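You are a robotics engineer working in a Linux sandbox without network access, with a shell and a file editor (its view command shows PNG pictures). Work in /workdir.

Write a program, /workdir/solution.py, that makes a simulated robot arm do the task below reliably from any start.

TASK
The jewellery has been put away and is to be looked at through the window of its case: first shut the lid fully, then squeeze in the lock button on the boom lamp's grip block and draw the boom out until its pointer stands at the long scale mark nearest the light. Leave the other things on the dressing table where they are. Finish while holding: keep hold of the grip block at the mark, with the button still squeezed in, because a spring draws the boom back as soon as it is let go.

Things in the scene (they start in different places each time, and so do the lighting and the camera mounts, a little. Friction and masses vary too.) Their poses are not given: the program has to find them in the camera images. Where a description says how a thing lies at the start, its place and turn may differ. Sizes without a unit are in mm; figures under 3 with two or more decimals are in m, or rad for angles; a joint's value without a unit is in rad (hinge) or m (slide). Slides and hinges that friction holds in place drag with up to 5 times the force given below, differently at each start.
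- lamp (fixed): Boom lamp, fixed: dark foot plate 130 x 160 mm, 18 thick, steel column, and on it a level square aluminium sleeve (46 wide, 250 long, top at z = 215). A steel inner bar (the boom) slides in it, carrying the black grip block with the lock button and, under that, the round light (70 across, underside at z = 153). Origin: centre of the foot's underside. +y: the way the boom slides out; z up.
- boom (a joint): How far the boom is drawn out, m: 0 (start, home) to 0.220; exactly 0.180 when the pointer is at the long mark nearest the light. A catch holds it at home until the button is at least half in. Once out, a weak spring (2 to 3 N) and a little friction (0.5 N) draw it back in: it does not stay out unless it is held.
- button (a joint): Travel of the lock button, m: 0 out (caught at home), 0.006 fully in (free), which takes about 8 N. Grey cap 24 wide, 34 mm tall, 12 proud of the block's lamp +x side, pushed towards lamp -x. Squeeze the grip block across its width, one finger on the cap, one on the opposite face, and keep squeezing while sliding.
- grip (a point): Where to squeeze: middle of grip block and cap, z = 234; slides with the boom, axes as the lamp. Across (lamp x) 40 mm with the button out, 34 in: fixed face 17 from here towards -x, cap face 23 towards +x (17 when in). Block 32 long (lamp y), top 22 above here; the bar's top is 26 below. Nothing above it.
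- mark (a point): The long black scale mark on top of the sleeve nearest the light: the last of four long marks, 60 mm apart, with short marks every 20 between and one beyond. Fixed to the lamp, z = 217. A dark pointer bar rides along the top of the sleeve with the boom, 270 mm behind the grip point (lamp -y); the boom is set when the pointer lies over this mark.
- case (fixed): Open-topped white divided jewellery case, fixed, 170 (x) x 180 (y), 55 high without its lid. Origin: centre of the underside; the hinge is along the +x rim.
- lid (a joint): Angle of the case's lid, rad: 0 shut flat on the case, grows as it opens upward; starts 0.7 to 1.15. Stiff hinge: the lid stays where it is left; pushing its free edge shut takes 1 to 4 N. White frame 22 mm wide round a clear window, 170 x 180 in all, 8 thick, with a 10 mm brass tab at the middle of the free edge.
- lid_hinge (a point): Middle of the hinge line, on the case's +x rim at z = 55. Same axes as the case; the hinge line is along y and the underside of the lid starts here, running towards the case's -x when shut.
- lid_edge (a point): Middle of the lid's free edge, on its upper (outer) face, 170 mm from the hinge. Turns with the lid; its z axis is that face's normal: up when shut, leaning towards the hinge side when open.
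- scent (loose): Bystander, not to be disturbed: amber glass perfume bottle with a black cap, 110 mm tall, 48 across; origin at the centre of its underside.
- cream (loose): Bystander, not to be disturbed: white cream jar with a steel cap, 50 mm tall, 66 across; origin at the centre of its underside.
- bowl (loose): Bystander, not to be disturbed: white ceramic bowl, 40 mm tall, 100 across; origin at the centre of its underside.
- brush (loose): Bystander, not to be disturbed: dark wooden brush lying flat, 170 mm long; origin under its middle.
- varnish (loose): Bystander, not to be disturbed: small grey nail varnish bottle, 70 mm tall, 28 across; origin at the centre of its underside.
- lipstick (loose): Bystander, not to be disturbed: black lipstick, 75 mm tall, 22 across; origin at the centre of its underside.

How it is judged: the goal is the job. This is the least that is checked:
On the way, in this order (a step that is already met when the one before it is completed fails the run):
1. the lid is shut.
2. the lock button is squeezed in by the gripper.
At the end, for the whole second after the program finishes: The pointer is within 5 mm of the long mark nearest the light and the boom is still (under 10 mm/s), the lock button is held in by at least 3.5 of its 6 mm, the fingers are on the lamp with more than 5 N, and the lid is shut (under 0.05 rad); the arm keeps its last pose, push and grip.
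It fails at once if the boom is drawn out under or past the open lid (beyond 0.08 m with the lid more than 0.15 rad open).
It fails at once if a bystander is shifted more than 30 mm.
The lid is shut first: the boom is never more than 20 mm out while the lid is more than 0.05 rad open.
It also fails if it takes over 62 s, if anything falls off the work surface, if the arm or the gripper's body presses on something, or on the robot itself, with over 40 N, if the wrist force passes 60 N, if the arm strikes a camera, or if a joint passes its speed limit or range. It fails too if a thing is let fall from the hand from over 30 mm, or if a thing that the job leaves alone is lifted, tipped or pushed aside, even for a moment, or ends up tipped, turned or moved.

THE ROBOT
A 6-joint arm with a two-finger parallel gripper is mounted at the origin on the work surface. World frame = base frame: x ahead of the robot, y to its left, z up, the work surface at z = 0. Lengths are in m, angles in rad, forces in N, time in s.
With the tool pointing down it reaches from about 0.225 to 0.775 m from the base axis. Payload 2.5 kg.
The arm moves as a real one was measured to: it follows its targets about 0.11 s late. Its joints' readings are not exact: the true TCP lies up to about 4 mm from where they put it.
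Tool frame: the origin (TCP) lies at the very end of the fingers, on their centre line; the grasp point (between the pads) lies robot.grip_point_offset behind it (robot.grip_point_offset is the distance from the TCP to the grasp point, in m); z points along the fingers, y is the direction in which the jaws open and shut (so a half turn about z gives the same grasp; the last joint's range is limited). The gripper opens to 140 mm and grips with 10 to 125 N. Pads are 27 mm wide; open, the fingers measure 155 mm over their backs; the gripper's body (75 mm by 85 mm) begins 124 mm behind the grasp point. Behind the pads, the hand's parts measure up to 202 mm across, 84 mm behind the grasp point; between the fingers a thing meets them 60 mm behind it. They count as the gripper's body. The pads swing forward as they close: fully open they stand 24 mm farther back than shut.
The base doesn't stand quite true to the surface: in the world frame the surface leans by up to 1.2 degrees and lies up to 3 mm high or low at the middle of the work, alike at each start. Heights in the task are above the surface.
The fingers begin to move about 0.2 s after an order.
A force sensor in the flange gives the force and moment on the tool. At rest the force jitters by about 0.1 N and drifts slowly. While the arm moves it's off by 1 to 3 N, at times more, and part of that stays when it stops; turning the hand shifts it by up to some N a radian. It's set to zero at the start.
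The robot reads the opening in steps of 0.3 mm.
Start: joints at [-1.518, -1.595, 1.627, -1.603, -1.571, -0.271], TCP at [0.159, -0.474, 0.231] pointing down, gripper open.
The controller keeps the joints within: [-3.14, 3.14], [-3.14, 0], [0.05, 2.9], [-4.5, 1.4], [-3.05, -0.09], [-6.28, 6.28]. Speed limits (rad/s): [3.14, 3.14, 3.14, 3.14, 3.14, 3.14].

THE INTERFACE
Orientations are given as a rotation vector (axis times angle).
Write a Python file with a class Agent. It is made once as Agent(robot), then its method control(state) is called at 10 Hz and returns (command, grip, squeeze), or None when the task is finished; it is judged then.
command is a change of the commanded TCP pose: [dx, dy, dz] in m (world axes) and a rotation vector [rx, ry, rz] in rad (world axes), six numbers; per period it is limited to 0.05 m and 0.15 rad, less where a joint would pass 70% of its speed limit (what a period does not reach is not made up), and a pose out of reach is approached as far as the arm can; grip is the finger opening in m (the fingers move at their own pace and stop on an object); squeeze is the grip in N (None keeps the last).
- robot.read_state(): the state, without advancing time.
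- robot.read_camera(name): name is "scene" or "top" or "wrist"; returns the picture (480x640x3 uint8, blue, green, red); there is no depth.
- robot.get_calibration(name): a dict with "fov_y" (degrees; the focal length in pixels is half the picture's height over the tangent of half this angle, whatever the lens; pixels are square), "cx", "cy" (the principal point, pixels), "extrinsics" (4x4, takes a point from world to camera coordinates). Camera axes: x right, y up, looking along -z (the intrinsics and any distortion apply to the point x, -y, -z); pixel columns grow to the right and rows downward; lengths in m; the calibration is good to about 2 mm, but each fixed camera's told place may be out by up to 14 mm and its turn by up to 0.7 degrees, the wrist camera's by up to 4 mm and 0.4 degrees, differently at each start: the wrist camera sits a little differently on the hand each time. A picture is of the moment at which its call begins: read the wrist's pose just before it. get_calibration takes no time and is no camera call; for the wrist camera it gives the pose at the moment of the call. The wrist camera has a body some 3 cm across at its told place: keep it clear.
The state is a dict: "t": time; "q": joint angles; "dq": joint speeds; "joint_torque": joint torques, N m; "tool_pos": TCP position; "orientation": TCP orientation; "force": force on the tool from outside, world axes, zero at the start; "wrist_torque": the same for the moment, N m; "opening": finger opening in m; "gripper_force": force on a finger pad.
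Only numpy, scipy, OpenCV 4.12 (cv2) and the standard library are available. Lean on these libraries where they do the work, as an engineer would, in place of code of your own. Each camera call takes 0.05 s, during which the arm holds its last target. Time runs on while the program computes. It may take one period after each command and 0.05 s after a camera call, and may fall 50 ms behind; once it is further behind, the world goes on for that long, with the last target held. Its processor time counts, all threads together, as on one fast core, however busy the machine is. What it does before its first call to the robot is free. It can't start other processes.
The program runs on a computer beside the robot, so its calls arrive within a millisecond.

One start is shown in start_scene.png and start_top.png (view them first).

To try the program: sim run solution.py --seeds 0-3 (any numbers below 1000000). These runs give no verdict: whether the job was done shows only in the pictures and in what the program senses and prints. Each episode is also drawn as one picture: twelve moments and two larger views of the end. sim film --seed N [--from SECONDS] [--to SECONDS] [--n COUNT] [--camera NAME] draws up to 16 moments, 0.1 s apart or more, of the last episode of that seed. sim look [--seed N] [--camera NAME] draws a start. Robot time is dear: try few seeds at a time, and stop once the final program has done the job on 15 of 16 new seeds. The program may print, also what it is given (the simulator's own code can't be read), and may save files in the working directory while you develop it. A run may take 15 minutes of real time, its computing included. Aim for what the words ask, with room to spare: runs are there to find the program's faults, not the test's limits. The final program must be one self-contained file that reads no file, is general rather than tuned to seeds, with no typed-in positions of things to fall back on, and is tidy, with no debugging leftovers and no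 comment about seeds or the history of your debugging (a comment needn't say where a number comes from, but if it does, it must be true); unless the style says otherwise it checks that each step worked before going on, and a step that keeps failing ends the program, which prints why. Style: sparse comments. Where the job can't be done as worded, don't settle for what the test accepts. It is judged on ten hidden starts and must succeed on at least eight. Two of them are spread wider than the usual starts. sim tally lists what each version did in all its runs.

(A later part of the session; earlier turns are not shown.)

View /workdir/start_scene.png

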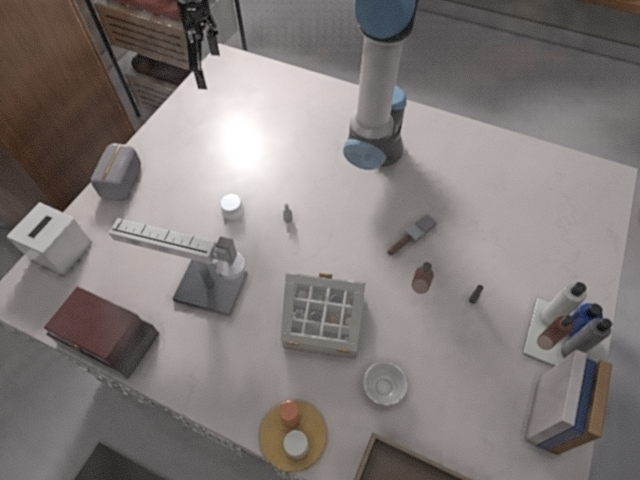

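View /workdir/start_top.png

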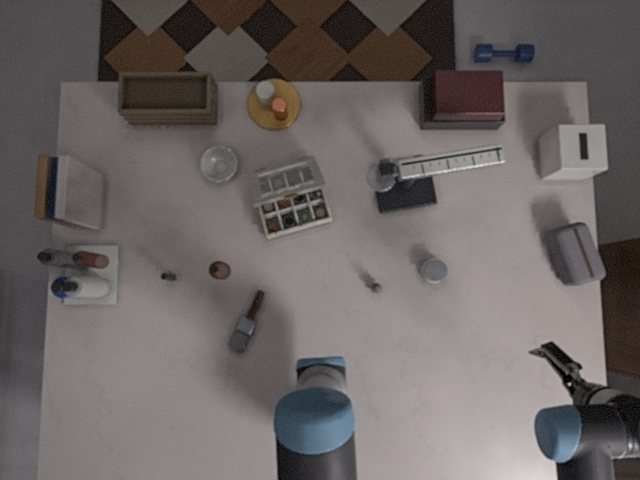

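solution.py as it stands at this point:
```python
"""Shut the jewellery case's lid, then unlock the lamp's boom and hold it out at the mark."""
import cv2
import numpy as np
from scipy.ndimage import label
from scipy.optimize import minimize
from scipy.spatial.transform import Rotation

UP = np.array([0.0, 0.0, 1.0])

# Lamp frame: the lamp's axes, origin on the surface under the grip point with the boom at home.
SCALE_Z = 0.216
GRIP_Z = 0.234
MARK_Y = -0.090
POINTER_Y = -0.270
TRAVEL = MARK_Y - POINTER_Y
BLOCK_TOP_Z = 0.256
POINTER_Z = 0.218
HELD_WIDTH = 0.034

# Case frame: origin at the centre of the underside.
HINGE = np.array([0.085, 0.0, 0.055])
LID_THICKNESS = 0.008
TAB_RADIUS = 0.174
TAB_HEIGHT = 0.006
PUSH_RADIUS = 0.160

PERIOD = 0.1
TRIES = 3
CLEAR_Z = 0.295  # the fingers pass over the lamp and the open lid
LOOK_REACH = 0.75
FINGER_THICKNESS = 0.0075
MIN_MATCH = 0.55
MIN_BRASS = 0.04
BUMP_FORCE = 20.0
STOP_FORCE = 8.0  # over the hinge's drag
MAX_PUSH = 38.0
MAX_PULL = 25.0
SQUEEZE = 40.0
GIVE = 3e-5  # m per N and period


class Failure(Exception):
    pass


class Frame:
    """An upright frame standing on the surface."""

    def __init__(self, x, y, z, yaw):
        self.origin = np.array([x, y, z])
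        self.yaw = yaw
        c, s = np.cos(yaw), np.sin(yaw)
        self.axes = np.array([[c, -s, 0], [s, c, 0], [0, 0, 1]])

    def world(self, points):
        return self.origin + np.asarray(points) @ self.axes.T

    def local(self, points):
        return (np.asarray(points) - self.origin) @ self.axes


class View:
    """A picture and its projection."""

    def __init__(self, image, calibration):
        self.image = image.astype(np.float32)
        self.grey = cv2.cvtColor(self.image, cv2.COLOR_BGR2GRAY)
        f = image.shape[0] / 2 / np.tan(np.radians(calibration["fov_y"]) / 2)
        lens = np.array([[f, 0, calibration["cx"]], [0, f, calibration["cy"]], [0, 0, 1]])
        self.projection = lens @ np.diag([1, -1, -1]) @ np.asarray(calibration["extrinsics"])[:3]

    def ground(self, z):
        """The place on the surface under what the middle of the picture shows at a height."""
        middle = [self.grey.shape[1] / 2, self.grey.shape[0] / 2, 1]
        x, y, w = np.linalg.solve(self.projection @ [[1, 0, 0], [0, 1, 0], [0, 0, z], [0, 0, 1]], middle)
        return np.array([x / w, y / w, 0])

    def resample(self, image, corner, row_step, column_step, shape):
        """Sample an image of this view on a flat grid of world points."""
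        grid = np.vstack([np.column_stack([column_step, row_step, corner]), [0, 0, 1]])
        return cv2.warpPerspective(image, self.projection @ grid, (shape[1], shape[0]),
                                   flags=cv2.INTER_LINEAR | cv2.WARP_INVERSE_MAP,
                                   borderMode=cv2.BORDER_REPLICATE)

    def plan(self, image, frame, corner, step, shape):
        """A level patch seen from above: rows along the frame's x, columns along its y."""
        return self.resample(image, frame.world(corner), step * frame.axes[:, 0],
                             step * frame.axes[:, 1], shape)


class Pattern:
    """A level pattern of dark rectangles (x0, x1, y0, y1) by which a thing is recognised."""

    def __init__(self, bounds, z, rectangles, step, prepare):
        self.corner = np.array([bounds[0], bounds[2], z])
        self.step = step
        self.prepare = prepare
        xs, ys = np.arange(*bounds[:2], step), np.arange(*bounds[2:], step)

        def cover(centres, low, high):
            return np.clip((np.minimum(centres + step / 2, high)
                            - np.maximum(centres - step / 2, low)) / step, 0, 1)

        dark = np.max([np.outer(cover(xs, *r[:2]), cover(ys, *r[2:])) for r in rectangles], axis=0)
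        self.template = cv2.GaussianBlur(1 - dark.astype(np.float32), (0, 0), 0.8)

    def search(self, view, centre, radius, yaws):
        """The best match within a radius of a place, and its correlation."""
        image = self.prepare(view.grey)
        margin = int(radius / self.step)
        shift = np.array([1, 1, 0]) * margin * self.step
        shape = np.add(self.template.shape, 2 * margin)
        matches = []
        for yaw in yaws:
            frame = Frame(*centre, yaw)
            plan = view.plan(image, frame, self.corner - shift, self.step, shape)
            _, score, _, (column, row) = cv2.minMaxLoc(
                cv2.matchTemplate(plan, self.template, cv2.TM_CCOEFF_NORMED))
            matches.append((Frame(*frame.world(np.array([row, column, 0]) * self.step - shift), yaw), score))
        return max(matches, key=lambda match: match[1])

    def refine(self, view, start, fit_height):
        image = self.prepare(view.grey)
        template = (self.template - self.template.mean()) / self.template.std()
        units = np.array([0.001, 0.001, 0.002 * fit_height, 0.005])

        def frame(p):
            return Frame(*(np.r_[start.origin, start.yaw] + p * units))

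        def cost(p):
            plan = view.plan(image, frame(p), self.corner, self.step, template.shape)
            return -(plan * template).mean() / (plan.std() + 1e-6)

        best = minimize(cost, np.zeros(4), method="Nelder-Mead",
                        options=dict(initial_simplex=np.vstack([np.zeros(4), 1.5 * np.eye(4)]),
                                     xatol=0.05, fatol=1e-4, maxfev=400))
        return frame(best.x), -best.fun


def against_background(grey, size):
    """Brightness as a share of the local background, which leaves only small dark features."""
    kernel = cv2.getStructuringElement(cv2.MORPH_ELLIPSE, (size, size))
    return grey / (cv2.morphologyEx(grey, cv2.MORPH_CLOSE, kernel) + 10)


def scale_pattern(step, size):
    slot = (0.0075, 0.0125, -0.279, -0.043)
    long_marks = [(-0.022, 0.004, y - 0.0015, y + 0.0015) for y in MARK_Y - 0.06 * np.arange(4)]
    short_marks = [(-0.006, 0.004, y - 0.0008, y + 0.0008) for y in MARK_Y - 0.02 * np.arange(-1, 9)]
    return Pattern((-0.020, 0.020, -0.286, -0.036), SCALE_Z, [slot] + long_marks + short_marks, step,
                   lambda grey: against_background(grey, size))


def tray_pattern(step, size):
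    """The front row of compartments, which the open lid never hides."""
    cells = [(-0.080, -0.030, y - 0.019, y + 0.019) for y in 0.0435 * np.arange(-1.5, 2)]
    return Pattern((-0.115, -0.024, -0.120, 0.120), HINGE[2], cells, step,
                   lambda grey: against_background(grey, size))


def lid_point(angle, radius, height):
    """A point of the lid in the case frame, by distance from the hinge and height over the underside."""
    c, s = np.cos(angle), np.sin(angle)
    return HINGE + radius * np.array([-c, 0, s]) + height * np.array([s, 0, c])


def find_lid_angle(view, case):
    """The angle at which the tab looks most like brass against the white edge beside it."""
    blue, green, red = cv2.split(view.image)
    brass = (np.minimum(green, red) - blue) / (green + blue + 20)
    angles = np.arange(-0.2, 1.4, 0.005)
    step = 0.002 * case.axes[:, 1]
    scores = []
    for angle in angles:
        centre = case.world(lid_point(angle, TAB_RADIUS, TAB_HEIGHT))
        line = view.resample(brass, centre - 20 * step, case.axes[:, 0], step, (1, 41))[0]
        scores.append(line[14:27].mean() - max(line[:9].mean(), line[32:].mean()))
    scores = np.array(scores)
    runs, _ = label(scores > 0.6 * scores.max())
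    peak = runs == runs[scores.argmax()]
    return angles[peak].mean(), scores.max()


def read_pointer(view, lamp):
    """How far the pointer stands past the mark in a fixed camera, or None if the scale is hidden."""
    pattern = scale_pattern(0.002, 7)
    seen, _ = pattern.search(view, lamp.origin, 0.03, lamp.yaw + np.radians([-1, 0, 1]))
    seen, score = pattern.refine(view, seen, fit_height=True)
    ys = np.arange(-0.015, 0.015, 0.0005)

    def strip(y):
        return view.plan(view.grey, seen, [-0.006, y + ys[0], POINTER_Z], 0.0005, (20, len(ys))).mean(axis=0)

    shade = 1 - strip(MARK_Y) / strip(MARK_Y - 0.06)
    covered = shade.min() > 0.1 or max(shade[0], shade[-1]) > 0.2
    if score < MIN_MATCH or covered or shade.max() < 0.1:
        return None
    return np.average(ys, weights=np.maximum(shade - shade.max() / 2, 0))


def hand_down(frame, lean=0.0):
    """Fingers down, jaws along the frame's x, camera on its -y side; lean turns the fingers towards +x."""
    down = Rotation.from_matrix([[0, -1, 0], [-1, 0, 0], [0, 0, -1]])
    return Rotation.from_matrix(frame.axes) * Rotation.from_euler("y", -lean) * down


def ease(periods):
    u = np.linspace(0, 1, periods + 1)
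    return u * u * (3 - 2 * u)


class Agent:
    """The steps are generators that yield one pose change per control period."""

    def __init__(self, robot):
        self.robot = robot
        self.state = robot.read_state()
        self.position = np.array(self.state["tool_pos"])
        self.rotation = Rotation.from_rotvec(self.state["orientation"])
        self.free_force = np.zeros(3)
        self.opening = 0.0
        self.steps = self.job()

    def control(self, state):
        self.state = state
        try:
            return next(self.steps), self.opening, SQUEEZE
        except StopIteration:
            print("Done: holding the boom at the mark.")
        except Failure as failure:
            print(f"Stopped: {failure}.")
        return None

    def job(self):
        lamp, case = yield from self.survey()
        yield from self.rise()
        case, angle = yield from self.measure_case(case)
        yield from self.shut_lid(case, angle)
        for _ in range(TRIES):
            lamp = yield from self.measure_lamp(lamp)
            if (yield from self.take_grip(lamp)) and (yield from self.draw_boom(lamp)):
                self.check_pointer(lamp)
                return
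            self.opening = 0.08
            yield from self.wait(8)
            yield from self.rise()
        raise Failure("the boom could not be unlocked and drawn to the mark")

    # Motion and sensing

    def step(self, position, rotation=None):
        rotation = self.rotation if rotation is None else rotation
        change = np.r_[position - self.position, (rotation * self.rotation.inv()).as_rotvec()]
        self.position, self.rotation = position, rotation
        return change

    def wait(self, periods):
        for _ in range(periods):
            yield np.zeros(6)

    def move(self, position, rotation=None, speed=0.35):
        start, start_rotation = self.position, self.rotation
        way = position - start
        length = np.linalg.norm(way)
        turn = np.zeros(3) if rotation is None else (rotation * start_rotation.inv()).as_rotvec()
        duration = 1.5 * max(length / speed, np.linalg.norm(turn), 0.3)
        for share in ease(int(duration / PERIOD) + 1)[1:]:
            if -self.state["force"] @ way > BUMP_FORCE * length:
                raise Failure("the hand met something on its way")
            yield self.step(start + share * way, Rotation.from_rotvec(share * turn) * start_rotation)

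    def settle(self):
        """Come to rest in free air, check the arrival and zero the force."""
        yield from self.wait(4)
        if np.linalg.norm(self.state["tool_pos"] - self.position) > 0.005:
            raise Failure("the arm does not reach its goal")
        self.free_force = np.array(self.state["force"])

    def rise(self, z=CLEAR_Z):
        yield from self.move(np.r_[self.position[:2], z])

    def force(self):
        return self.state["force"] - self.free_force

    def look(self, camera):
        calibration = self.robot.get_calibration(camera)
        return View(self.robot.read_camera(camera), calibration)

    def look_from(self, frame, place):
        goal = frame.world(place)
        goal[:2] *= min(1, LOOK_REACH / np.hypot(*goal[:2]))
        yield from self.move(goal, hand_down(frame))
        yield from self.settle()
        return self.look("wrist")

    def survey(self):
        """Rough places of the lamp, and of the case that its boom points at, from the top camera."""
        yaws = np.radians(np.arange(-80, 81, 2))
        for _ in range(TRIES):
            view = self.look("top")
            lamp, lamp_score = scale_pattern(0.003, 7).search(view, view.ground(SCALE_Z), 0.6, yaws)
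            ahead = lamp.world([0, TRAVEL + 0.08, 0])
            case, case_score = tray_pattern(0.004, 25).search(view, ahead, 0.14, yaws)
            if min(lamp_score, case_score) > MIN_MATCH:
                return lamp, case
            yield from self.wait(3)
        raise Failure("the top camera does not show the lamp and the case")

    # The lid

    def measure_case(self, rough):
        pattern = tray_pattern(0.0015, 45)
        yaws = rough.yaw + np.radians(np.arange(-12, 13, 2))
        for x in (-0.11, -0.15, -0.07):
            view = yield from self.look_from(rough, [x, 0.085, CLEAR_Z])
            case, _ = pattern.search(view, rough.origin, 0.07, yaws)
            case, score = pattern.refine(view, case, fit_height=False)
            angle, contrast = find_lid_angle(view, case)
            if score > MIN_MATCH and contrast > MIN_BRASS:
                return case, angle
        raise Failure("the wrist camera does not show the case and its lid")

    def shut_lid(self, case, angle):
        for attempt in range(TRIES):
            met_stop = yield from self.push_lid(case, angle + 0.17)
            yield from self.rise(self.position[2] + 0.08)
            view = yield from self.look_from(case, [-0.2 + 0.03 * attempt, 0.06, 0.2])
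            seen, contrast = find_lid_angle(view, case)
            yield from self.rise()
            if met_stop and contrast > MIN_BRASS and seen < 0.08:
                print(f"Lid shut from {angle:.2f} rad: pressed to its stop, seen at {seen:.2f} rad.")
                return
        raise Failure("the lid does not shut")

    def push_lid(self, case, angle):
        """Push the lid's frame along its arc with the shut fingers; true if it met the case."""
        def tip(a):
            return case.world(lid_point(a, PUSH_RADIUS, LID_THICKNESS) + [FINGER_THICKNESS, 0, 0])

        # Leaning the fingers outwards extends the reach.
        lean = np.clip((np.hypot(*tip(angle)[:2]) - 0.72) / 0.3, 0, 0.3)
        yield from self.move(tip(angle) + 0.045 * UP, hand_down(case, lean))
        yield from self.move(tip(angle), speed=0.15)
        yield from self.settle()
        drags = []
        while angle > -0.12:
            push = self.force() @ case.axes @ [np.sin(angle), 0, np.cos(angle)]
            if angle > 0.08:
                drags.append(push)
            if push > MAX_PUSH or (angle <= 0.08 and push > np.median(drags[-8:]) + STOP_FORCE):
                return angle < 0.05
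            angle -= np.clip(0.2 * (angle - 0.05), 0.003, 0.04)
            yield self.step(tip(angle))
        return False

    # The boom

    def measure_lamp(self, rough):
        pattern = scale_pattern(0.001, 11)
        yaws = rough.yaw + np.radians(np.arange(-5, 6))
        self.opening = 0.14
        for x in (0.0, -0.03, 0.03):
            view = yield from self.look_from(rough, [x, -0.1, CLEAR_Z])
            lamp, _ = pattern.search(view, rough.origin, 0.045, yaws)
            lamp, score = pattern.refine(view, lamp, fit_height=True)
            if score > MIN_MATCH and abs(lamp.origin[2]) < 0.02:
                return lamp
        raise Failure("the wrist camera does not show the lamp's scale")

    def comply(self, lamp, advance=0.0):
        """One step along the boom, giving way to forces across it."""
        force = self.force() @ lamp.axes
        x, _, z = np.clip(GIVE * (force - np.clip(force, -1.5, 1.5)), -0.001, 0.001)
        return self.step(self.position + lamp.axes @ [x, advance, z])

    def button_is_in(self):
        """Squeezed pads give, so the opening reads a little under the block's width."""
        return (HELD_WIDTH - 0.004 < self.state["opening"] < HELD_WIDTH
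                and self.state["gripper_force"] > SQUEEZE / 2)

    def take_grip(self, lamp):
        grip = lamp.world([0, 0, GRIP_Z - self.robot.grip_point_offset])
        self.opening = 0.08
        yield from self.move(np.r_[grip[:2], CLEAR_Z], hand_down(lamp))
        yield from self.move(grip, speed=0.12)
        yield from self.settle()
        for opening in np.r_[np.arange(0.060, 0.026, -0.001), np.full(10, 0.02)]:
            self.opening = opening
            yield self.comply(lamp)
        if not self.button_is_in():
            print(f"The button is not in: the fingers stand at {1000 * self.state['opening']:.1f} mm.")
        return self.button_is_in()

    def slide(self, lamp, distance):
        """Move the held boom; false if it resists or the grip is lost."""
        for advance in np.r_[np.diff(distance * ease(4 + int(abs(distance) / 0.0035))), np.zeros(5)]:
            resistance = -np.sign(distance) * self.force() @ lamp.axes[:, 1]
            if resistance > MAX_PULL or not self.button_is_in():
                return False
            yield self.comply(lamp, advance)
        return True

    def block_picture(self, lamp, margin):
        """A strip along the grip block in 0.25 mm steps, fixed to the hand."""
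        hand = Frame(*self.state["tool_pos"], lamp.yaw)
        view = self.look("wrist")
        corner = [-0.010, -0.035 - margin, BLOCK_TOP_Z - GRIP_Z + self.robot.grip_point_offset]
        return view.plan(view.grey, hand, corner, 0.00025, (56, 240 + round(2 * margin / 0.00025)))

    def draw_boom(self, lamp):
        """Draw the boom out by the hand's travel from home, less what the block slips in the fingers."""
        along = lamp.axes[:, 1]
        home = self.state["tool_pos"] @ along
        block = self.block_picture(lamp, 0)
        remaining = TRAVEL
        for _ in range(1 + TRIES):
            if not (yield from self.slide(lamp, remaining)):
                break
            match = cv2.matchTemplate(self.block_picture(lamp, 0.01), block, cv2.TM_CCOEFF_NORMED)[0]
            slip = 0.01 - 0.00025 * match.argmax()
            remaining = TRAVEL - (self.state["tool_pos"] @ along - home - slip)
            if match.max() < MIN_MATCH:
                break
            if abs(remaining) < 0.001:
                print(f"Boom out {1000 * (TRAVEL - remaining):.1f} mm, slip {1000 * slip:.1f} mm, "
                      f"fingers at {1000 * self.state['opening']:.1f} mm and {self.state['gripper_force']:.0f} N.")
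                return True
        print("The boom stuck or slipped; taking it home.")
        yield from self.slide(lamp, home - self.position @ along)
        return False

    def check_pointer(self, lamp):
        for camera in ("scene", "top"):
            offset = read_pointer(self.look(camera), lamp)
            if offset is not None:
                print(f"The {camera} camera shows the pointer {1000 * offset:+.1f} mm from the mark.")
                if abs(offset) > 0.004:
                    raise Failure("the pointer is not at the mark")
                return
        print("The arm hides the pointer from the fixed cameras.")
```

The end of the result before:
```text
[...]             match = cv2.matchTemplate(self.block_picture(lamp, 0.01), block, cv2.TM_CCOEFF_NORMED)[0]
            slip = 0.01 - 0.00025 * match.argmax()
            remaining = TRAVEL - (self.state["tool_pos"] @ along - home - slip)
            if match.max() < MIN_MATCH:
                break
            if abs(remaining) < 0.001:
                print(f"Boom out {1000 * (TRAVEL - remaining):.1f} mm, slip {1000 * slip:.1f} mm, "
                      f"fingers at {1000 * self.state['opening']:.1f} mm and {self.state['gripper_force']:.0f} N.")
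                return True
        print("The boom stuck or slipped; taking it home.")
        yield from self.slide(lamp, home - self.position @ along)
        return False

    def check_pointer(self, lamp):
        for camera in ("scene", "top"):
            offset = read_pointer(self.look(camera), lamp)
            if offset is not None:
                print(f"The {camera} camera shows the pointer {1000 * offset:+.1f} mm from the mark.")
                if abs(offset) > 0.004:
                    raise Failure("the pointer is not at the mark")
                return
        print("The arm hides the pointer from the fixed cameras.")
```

```bash
cd /workdir; python3 - <<'E'
s=open('solution.py').read()
def rep(a,b):
    global s
    assert a in s,a
    s=s.replace(a,b)
rep('''
    def local(self, points):
        return (np.asarray(points) - self.origin) @ self.axes
''','')
rep('''            remaining = TRAVEL - (self.state["tool_pos"] @ along - home - slip)
            if match.max() < MIN_MATCH:
                break
''','''            if match.max() < MIN_MATCH:
                print("The block's slip cannot be seen; going by the hand's travel.")
                slip = 0.0
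            remaining = TRAVEL - (self.state["tool_pos"] @ along - home - slip)
''')
rep("The best match within a radius of a place","The best match in a square around a place")
rep("centre, radius, yaws","centre, half_width, yaws");rep("int(radius / self.step)","int(half_width / self.step)")
open('solution.py','w').write(s)
E
sim run solution.py --seeds 200-207 | grep -v drawn
```

```text
seed 200: ran (29.72 s, 0.47 s of it while the program computed)
  peaks (forces smoothed over 0.04 s; joint_speed as a share of its limit): {'wrist_N': 22.91, 'joint_speed': 0.38}
  printed:
    Lid shut from 0.75 rad: pressed to its stop, seen at -0.00 rad.
    Boom out 179.6 mm, slip 0.0 mm, fingers at 32.5 mm and 39 N.
    The scene camera shows the pointer +0.9 mm from the mark.
    Done: holding the boom at the mark.
seed 201: ran (30.33 s, 0.48 s of it while the program computed)
  peaks (forces smoothed over 0.04 s; joint_speed as a share of its limit): {'wrist_N': 15.0, 'joint_speed': 0.34}
  printed:
    Lid shut from 1.12 rad: pressed to its stop, seen at 0.01 rad.
    Boom out 179.6 mm, slip 0.0 mm, fingers at 32.5 mm and 39 N.
    The scene camera shows the pointer +0.3 mm from the mark.
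    Done: holding the boom at the mark.
seed 202: ran (29.42 s, 0.53 s of it while the program computed)
  peaks (forces smoothed over 0.04 s; joint_speed as a share of its limit): {'wrist_N': 21.57, 'joint_speed': 0.42}
  printed:
    Lid shut from 0.82 rad: pressed to its stop, seen at 0.00 rad.
    Boom out 179.5 mm, slip 0.0 mm, fingers at 32.5 mm and 39 N.
    The arm hides the pointer from the fixed cameras.
    Done: holding the boom at the mark.
seed 203: ran (30.17 s, 0.42 s of it while the program computed)
  peaks (forces smoothed over 0.04 s; joint_speed as a share of its limit): {'wrist_N': 23.9, 'joint_speed': 0.36}
  printed:
    Lid shut from 1.03 rad: pressed to its stop, seen at 0.01 rad.
    Boom out 179.6 mm, slip 0.0 mm, fingers at 32.5 mm and 39 N.
    The scene camera shows the pointer +0.9 mm from the mark.
    Done: holding the boom at the mark.
seed 204: ran (30.52 s, 0.47 s of it while the program computed)
  peaks (forces smoothed over 0.04 s; joint_speed as a share of its limit): {'wrist_N': 17.3, 'joint_speed': 0.38}
  printed:
    Lid shut from 1.16 rad: pressed to its stop, seen at 0.01 rad.
    Boom out 179.6 mm, slip 0.0 mm, fingers at 32.5 mm and 39 N.
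    The scene camera shows the pointer -1.2 mm from the mark.
    Done: holding the boom at the mark.
seed 205: ran (30.42 s, 0.47 s of it while the program computed)
  peaks (forces smoothed over 0.04 s; joint_speed as a share of its limit): {'wrist_N': 24.08, 'joint_speed': 0.41}
  printed:
    Lid shut from 0.90 rad: pressed to its stop, seen at 0.02 rad.
    Boom out 179.6 mm, slip 0.0 mm, fingers at 32.5 mm and 39 N.
    The scene camera shows the pointer +0.0 mm from the mark.
    Done: holding the boom at the mark.
seed 206: ran (29.72 s, 0.47 s of it while the program computed)
  peaks (forces smoothed over 0.04 s; joint_speed as a share of its limit): {'wrist_N': 17.5, 'joint_speed': 0.32}
  printed:
    Lid shut from 1.01 rad: pressed to its stop, seen at -0.01 rad.
    Boom out 179.5 mm, slip 0.0 mm, fingers at 32.5 mm and 39 N.
    The scene camera shows the pointer -0.2 mm from the mark.
    Done: holding the boom at the mark.
seed 207: ran (30.36 s, 0.41 s of it while the program computed)
  peaks (forces smoothed over 0.04 s; joint_speed as a share of its limit): {'wrist_N': 18.86, 'joint_speed': 0.41}
  printed:
    Lid shut from 1.01 rad: pressed to its stop, seen at -0.00 rad.
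    Boom out 179.6 mm, slip 0.0 mm, fingers at 32.5 mm and 39 N.
    The scene camera shows the pointer +1.9 mm from the mark.
    Done: holding the boom at the mark.
8 run
```

```bash
cd /workdir; sim run solution.py --seeds 208-215 | grep -v drawn; sim tally; python3 - <<'E'
import cv2,glob,numpy as np
I=[cv2.imread(glob.glob(f'pics/film_*_{s}.png')[0]) for s in range(200,216)]
T=[cv2.resize(np.hstack([i[675:1125,150:450],i[700:1000,650:1150].repeat(3,0)[::2]]),(480,300),interpolation=cv2.INTER_AREA) for i in I]
cv2.imwrite('a.png',np.vstack([np.hstack(T[i:i+4]) for i in range(0,16,4)]))
S=[np.hstack([i[:225,:300],i[450:675,900:]]) for i in I]
cv2.imwrite('b.png',np.vstack([np.hstack(S[i:i+3]+[S[0]*0]*(3-len(S[i:i+3]))) for i in range(0,16,3)]))
cv2.imwrite('c.png',I[2])
E
```

View /workdir/a.png

View /workdir/b.png

View /workdir/c.png

```text
seed 208: ran (29.2 s, 0.45 s of it while the program computed)
  peaks (forces smoothed over 0.04 s; joint_speed as a share of its limit): {'wrist_N': 10.15, 'joint_speed': 0.31}
  printed:
    Lid shut from 0.85 rad: pressed to its stop, seen at 0.03 rad.
    Boom out 179.9 mm, slip -0.3 mm, fingers at 32.5 mm and 39 N.
    The scene camera shows the pointer -0.1 mm from the mark.
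    Done: holding the boom at the mark.
seed 209: ran (29.56 s, 0.41 s of it while the program computed)
  peaks (forces smoothed over 0.04 s; joint_speed as a share of its limit): {'wrist_N': 21.1, 'joint_speed': 0.41}
  printed:
    Lid shut from 0.77 rad: pressed to its stop, seen at 0.00 rad.
    Boom out 179.3 mm, slip 0.3 mm, fingers at 32.5 mm and 39 N.
    The scene camera shows the pointer -0.4 mm from the mark.
    Done: holding the boom at the mark.
seed 210: ran (30.83 s, 0.48 s of it while the program computed)
  peaks (forces smoothed over 0.04 s; joint_speed as a share of its limit): {'wrist_N': 13.75, 'joint_speed': 0.38}
  printed:
    Lid shut from 1.08 rad: pressed to its stop, seen at 0.00 rad.
    Boom out 179.5 mm, slip 0.0 mm, fingers at 32.5 mm and 39 N.
    The scene camera shows the pointer -0.9 mm from the mark.
    Done: holding the boom at the mark.
seed 211: ran (30.73 s, 0.53 s of it while the program computed)
  peaks (forces smoothed over 0.04 s; joint_speed as a share of its limit): {'wrist_N': 20.23, 'joint_speed': 0.37}
  printed:
    Lid shut from 0.77 rad: pressed to its stop, seen at -0.01 rad.
    Boom out 179.7 mm, slip 2.8 mm, fingers at 32.5 mm and 39 N.
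    The scene camera shows the pointer +2.0 mm from the mark.
    Done: holding the boom at the mark.
seed 212: ran (28.85 s, 0.4 s of it while the program computed)
  peaks (forces smoothed over 0.04 s; joint_speed as a share of its limit): {'wrist_N': 15.87, 'joint_speed': 0.33}
  printed:
    Lid shut from 0.83 rad: pressed to its stop, seen at 0.01 rad.
    Boom out 179.3 mm, slip 0.3 mm, fingers at 32.5 mm and 40 N.
    The scene camera shows the pointer -1.1 mm from the mark.
    Done: holding the boom at the mark.
seed 213: ran (29.44 s, 0.39 s of it while the program computed)
  peaks (forces smoothed over 0.04 s; joint_speed as a share of its limit): {'wrist_N': 15.88, 'joint_speed': 0.4}
  printed:
    Lid shut from 0.85 rad: pressed to its stop, seen at 0.01 rad.
    Boom out 179.6 mm, slip 0.0 mm, fingers at 32.5 mm and 39 N.
    The scene camera shows the pointer -0.6 mm from the mark.
    Done: holding the boom at the mark.
seed 214: ran (29.55 s, 0.4 s of it while the program computed)
  peaks (forces smoothed over 0.04 s; joint_speed as a share of its limit): {'wrist_N': 11.83, 'joint_speed': 0.41}
  printed:
    Lid shut from 0.93 rad: pressed to its stop, seen at 0.03 rad.
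    Boom out 179.7 mm, slip 0.0 mm, fingers at 32.5 mm and 39 N.
    The scene camera shows the pointer -0.2 mm from the mark.
    Done: holding the boom at the mark.
seed 215: ran (29.75 s, 0.4 s of it while the program computed)
  peaks (forces smoothed over 0.04 s; joint_speed as a share of its limit): {'wrist_N': 16.91, 'joint_speed': 0.32}
  printed:
    Lid shut from 1.11 rad: pressed to its stop, seen at -0.00 rad.
    Boom out 179.6 mm, slip 0.0 mm, fingers at 32.5 mm and 39 N.
    The scene camera shows the pointer -0.9 mm from the mark.
    Done: holding the boom at the mark.
8 run
version 1, probe.py: 1 runs, on seeds 0; peak wrist force 0 N, highest fall 0 mm, largest shift of a thing to be left alone 0 mm
version 2, probe.py: 3 runs, on seeds 0-2; peak wrist force 1 N, highest fall 0 mm, largest shift of a thing to be left alone 0 mm
version 3, dev.py: 1 runs, on seeds 0; peak wrist force 19 N, highest fall 0 mm, largest shift of a thing to be left alone 0 mm
version 4, dev.py: 4 runs, on seeds 1,5-6,11; peak wrist force 21 N, highest fall 0 mm, largest shift of a thing to be left alone 0 mm
version 5, dev.py: 1 runs, on seeds 11; peak wrist force 19 N, highest fall 0 mm, largest shift of a thing to be left alone 0 mm
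version 6, solution.py: 8 runs, on seeds 100-107; peak wrist force 24 N, highest fall 0 mm, largest shift of a thing to be left alone 0 mm
version 7, solution.py as it stands: 16 runs, on seeds 200-215; peak wrist force 24 N, highest fall 0 mm, largest shift of a thing to be left alone 0 mm
```

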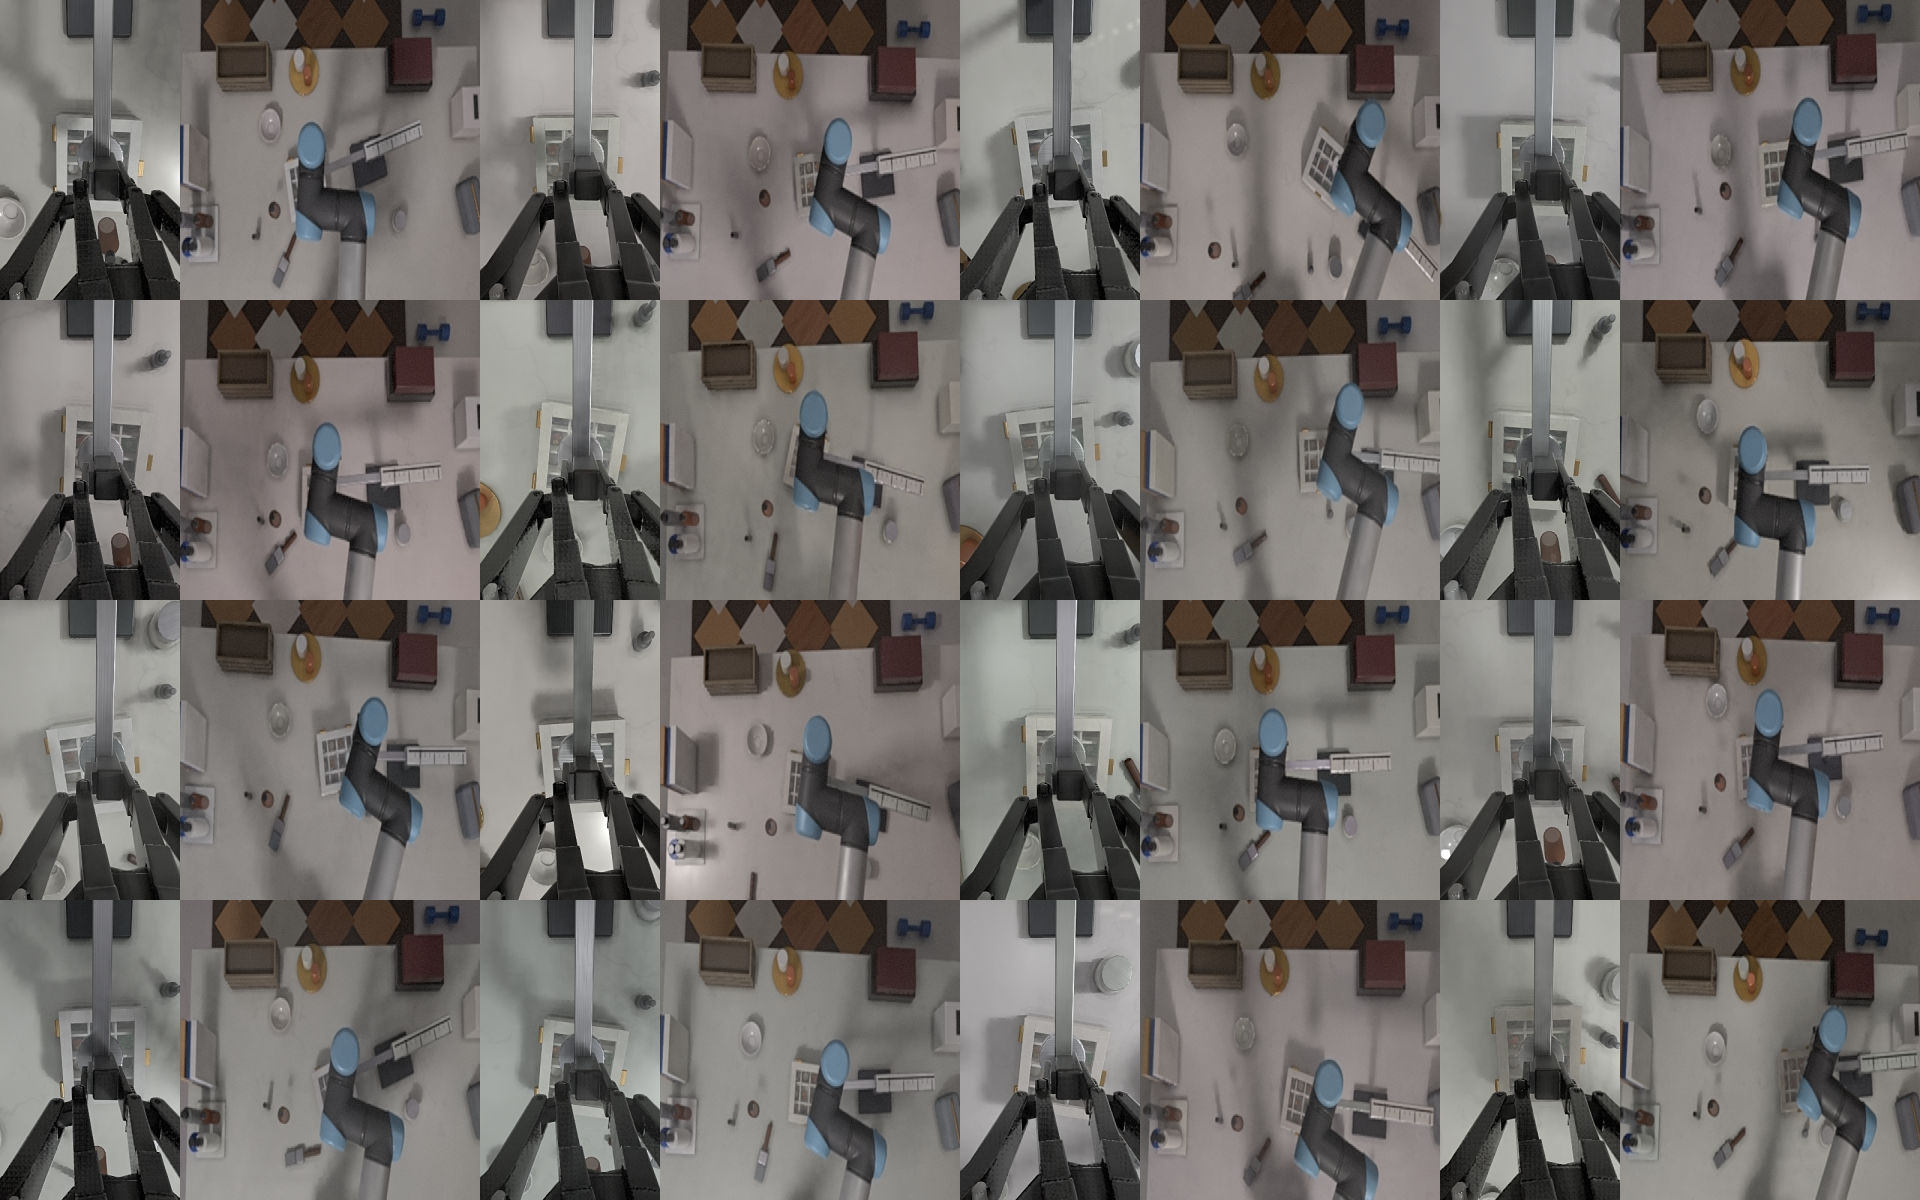

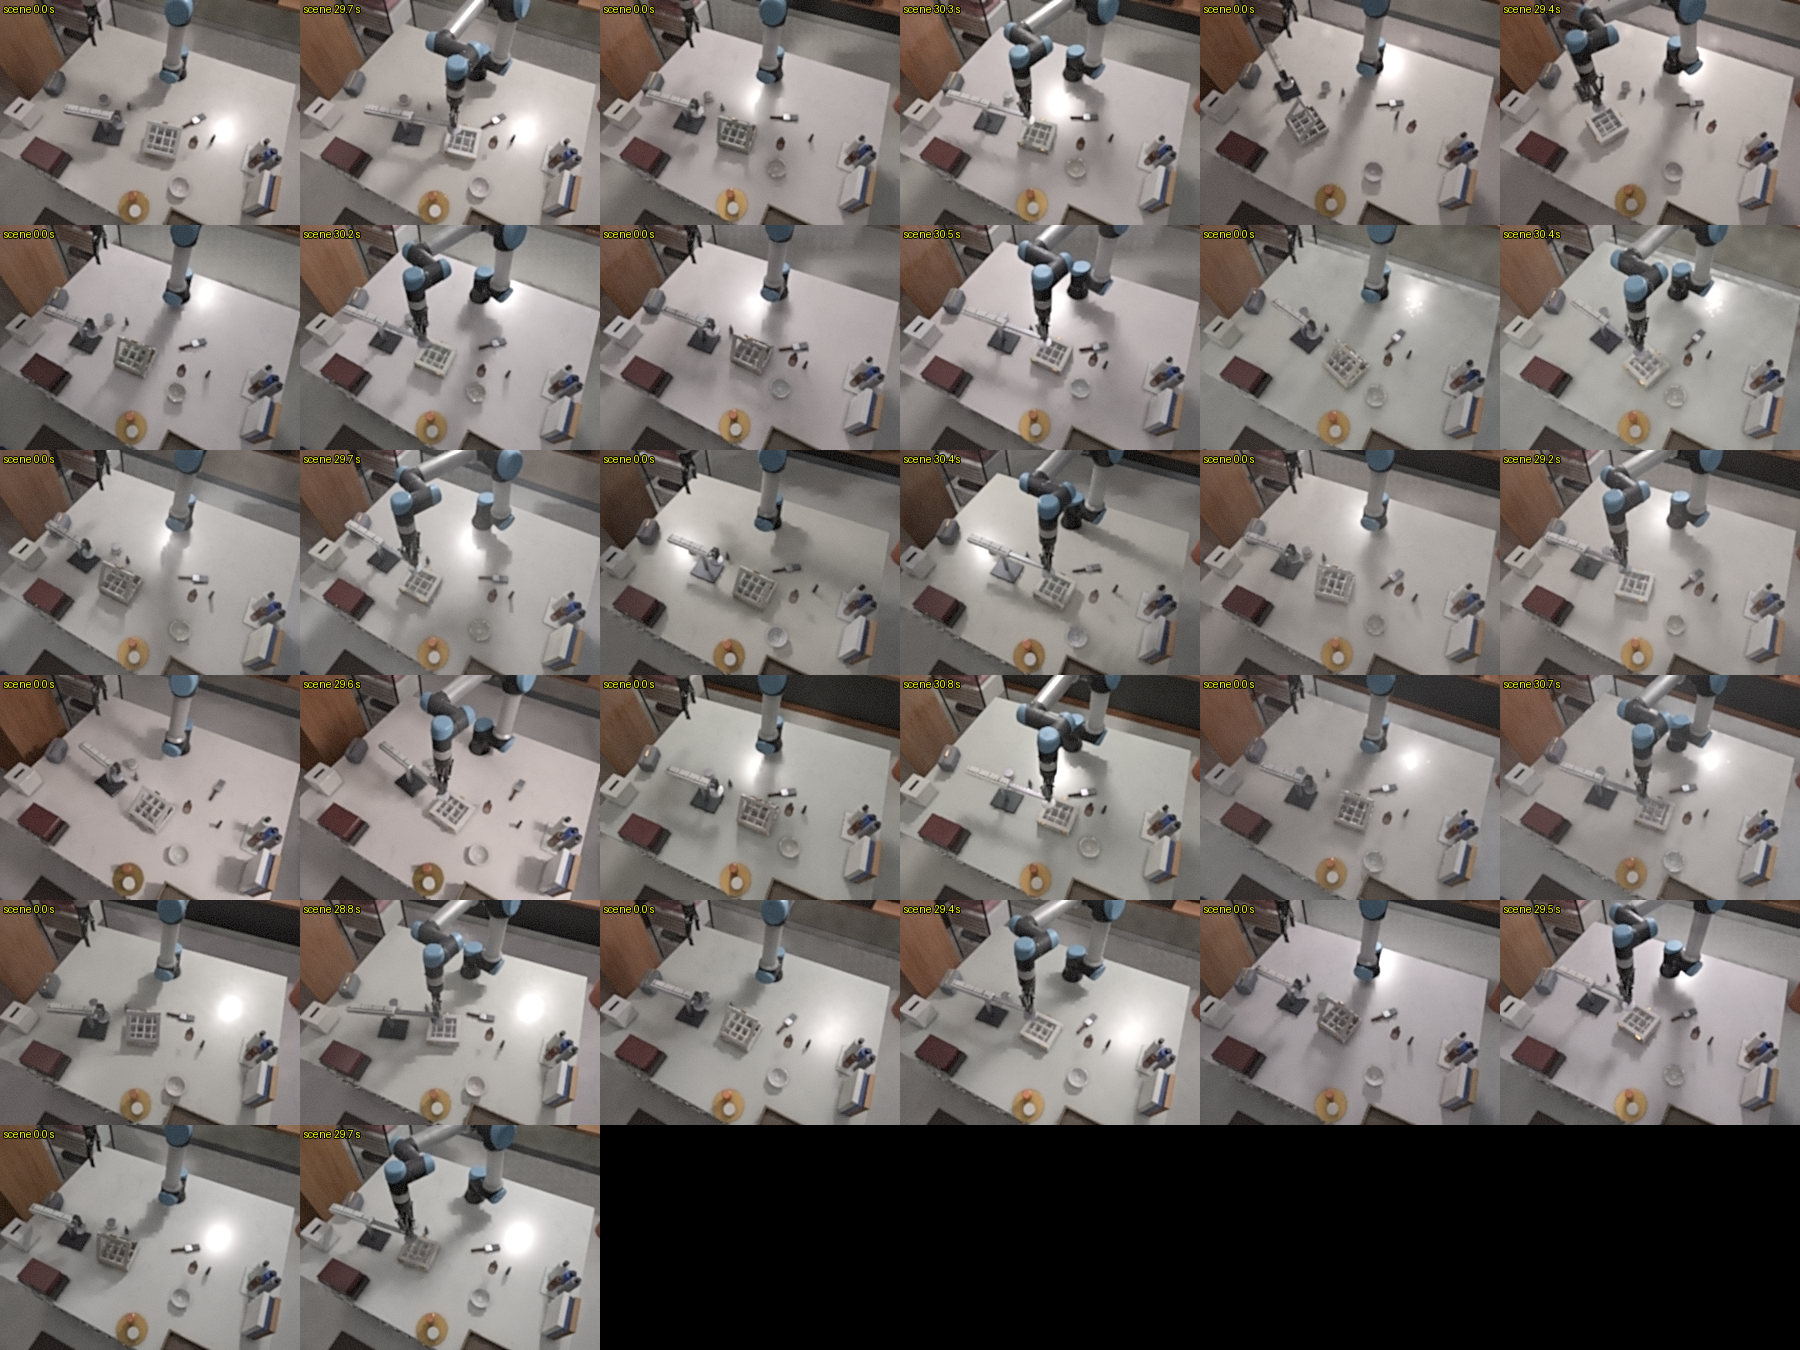

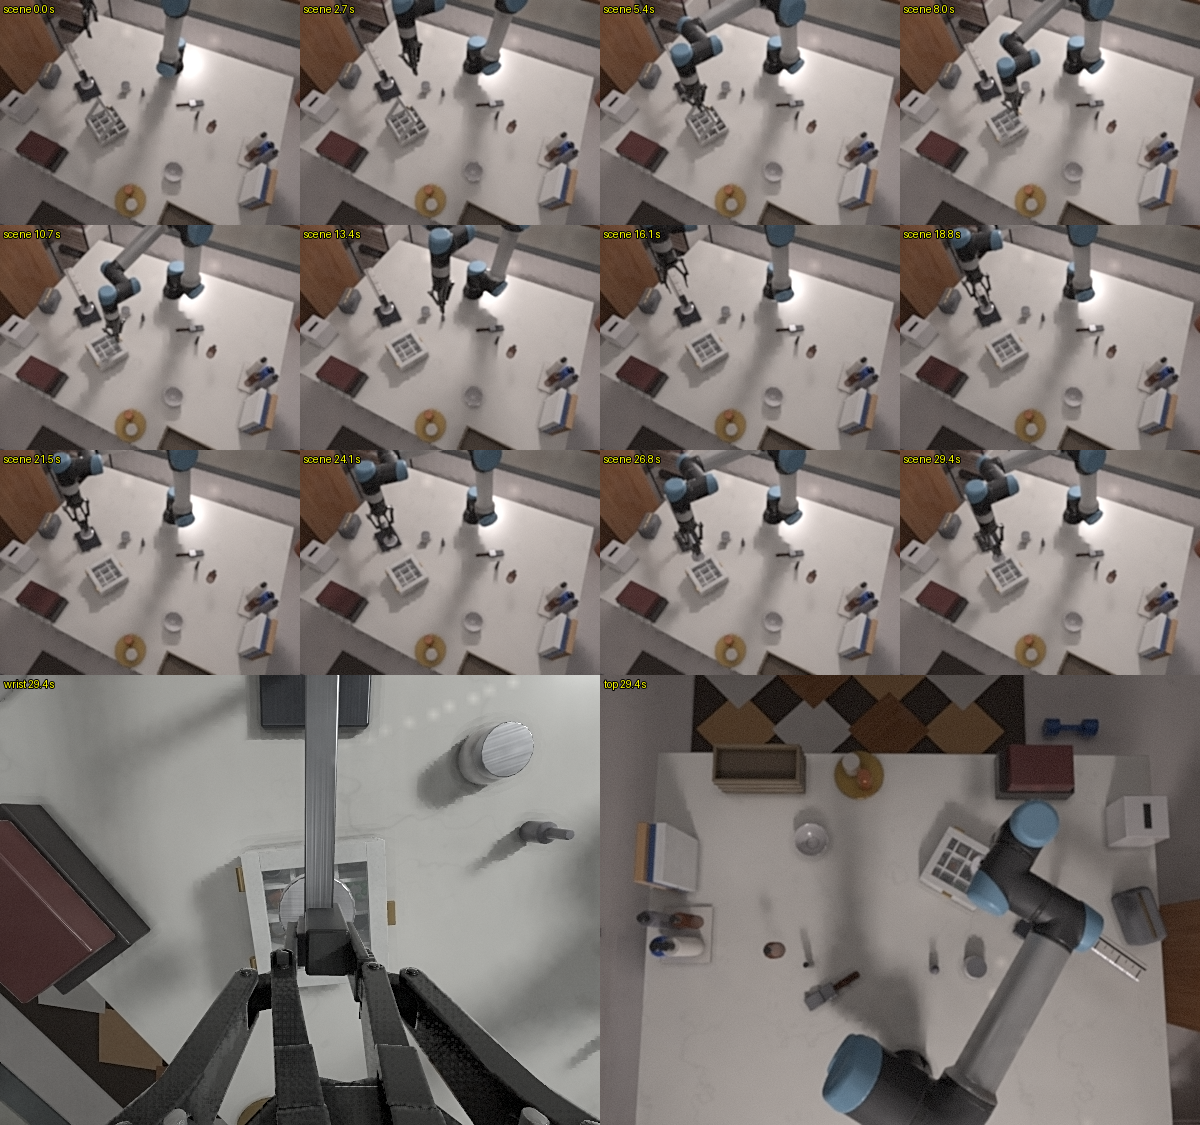

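```bash
cd /workdir; sim film --seed 211 --from 22.3 --to 29.5 --n 2 --camera wrist | tee f.txt; python3 -c "
import cv2,numpy as np
i=cv2.imread(open('f.txt').read().split()[-1]);print(i.shape);h,w=i.shape[:2]
cv2.imwrite('a.png',cv2.resize(i,None,fx=1900/w,fy=1900/w,interpolation=cv2.INTER_CUBIC))"
```

View /workdir/a.png

```text
picture: /workdir/pics/part_1_211.png
(450, 1200, 3)
```

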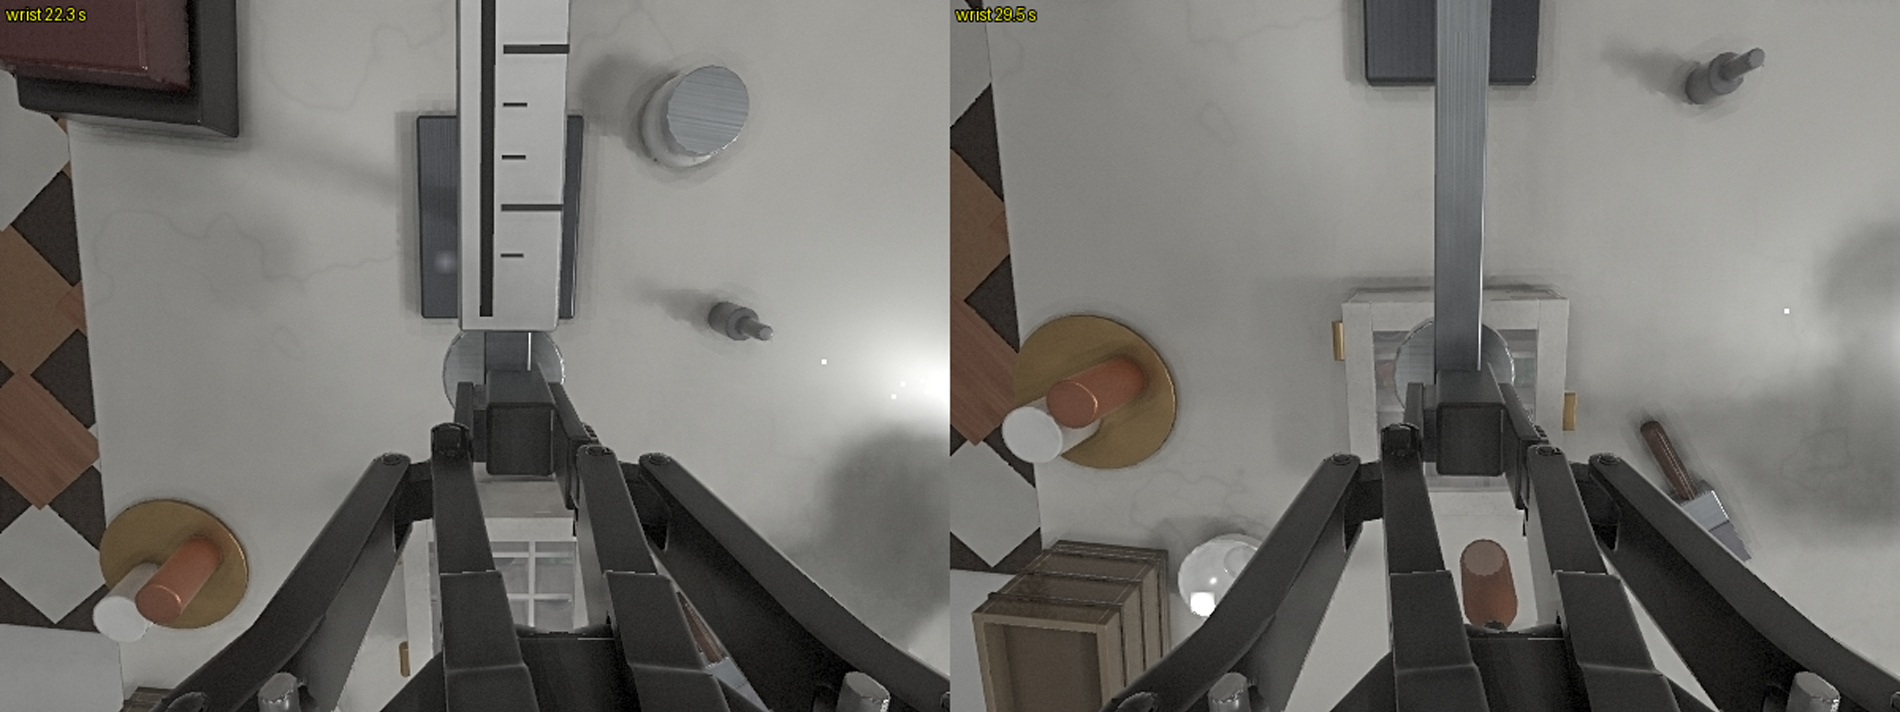

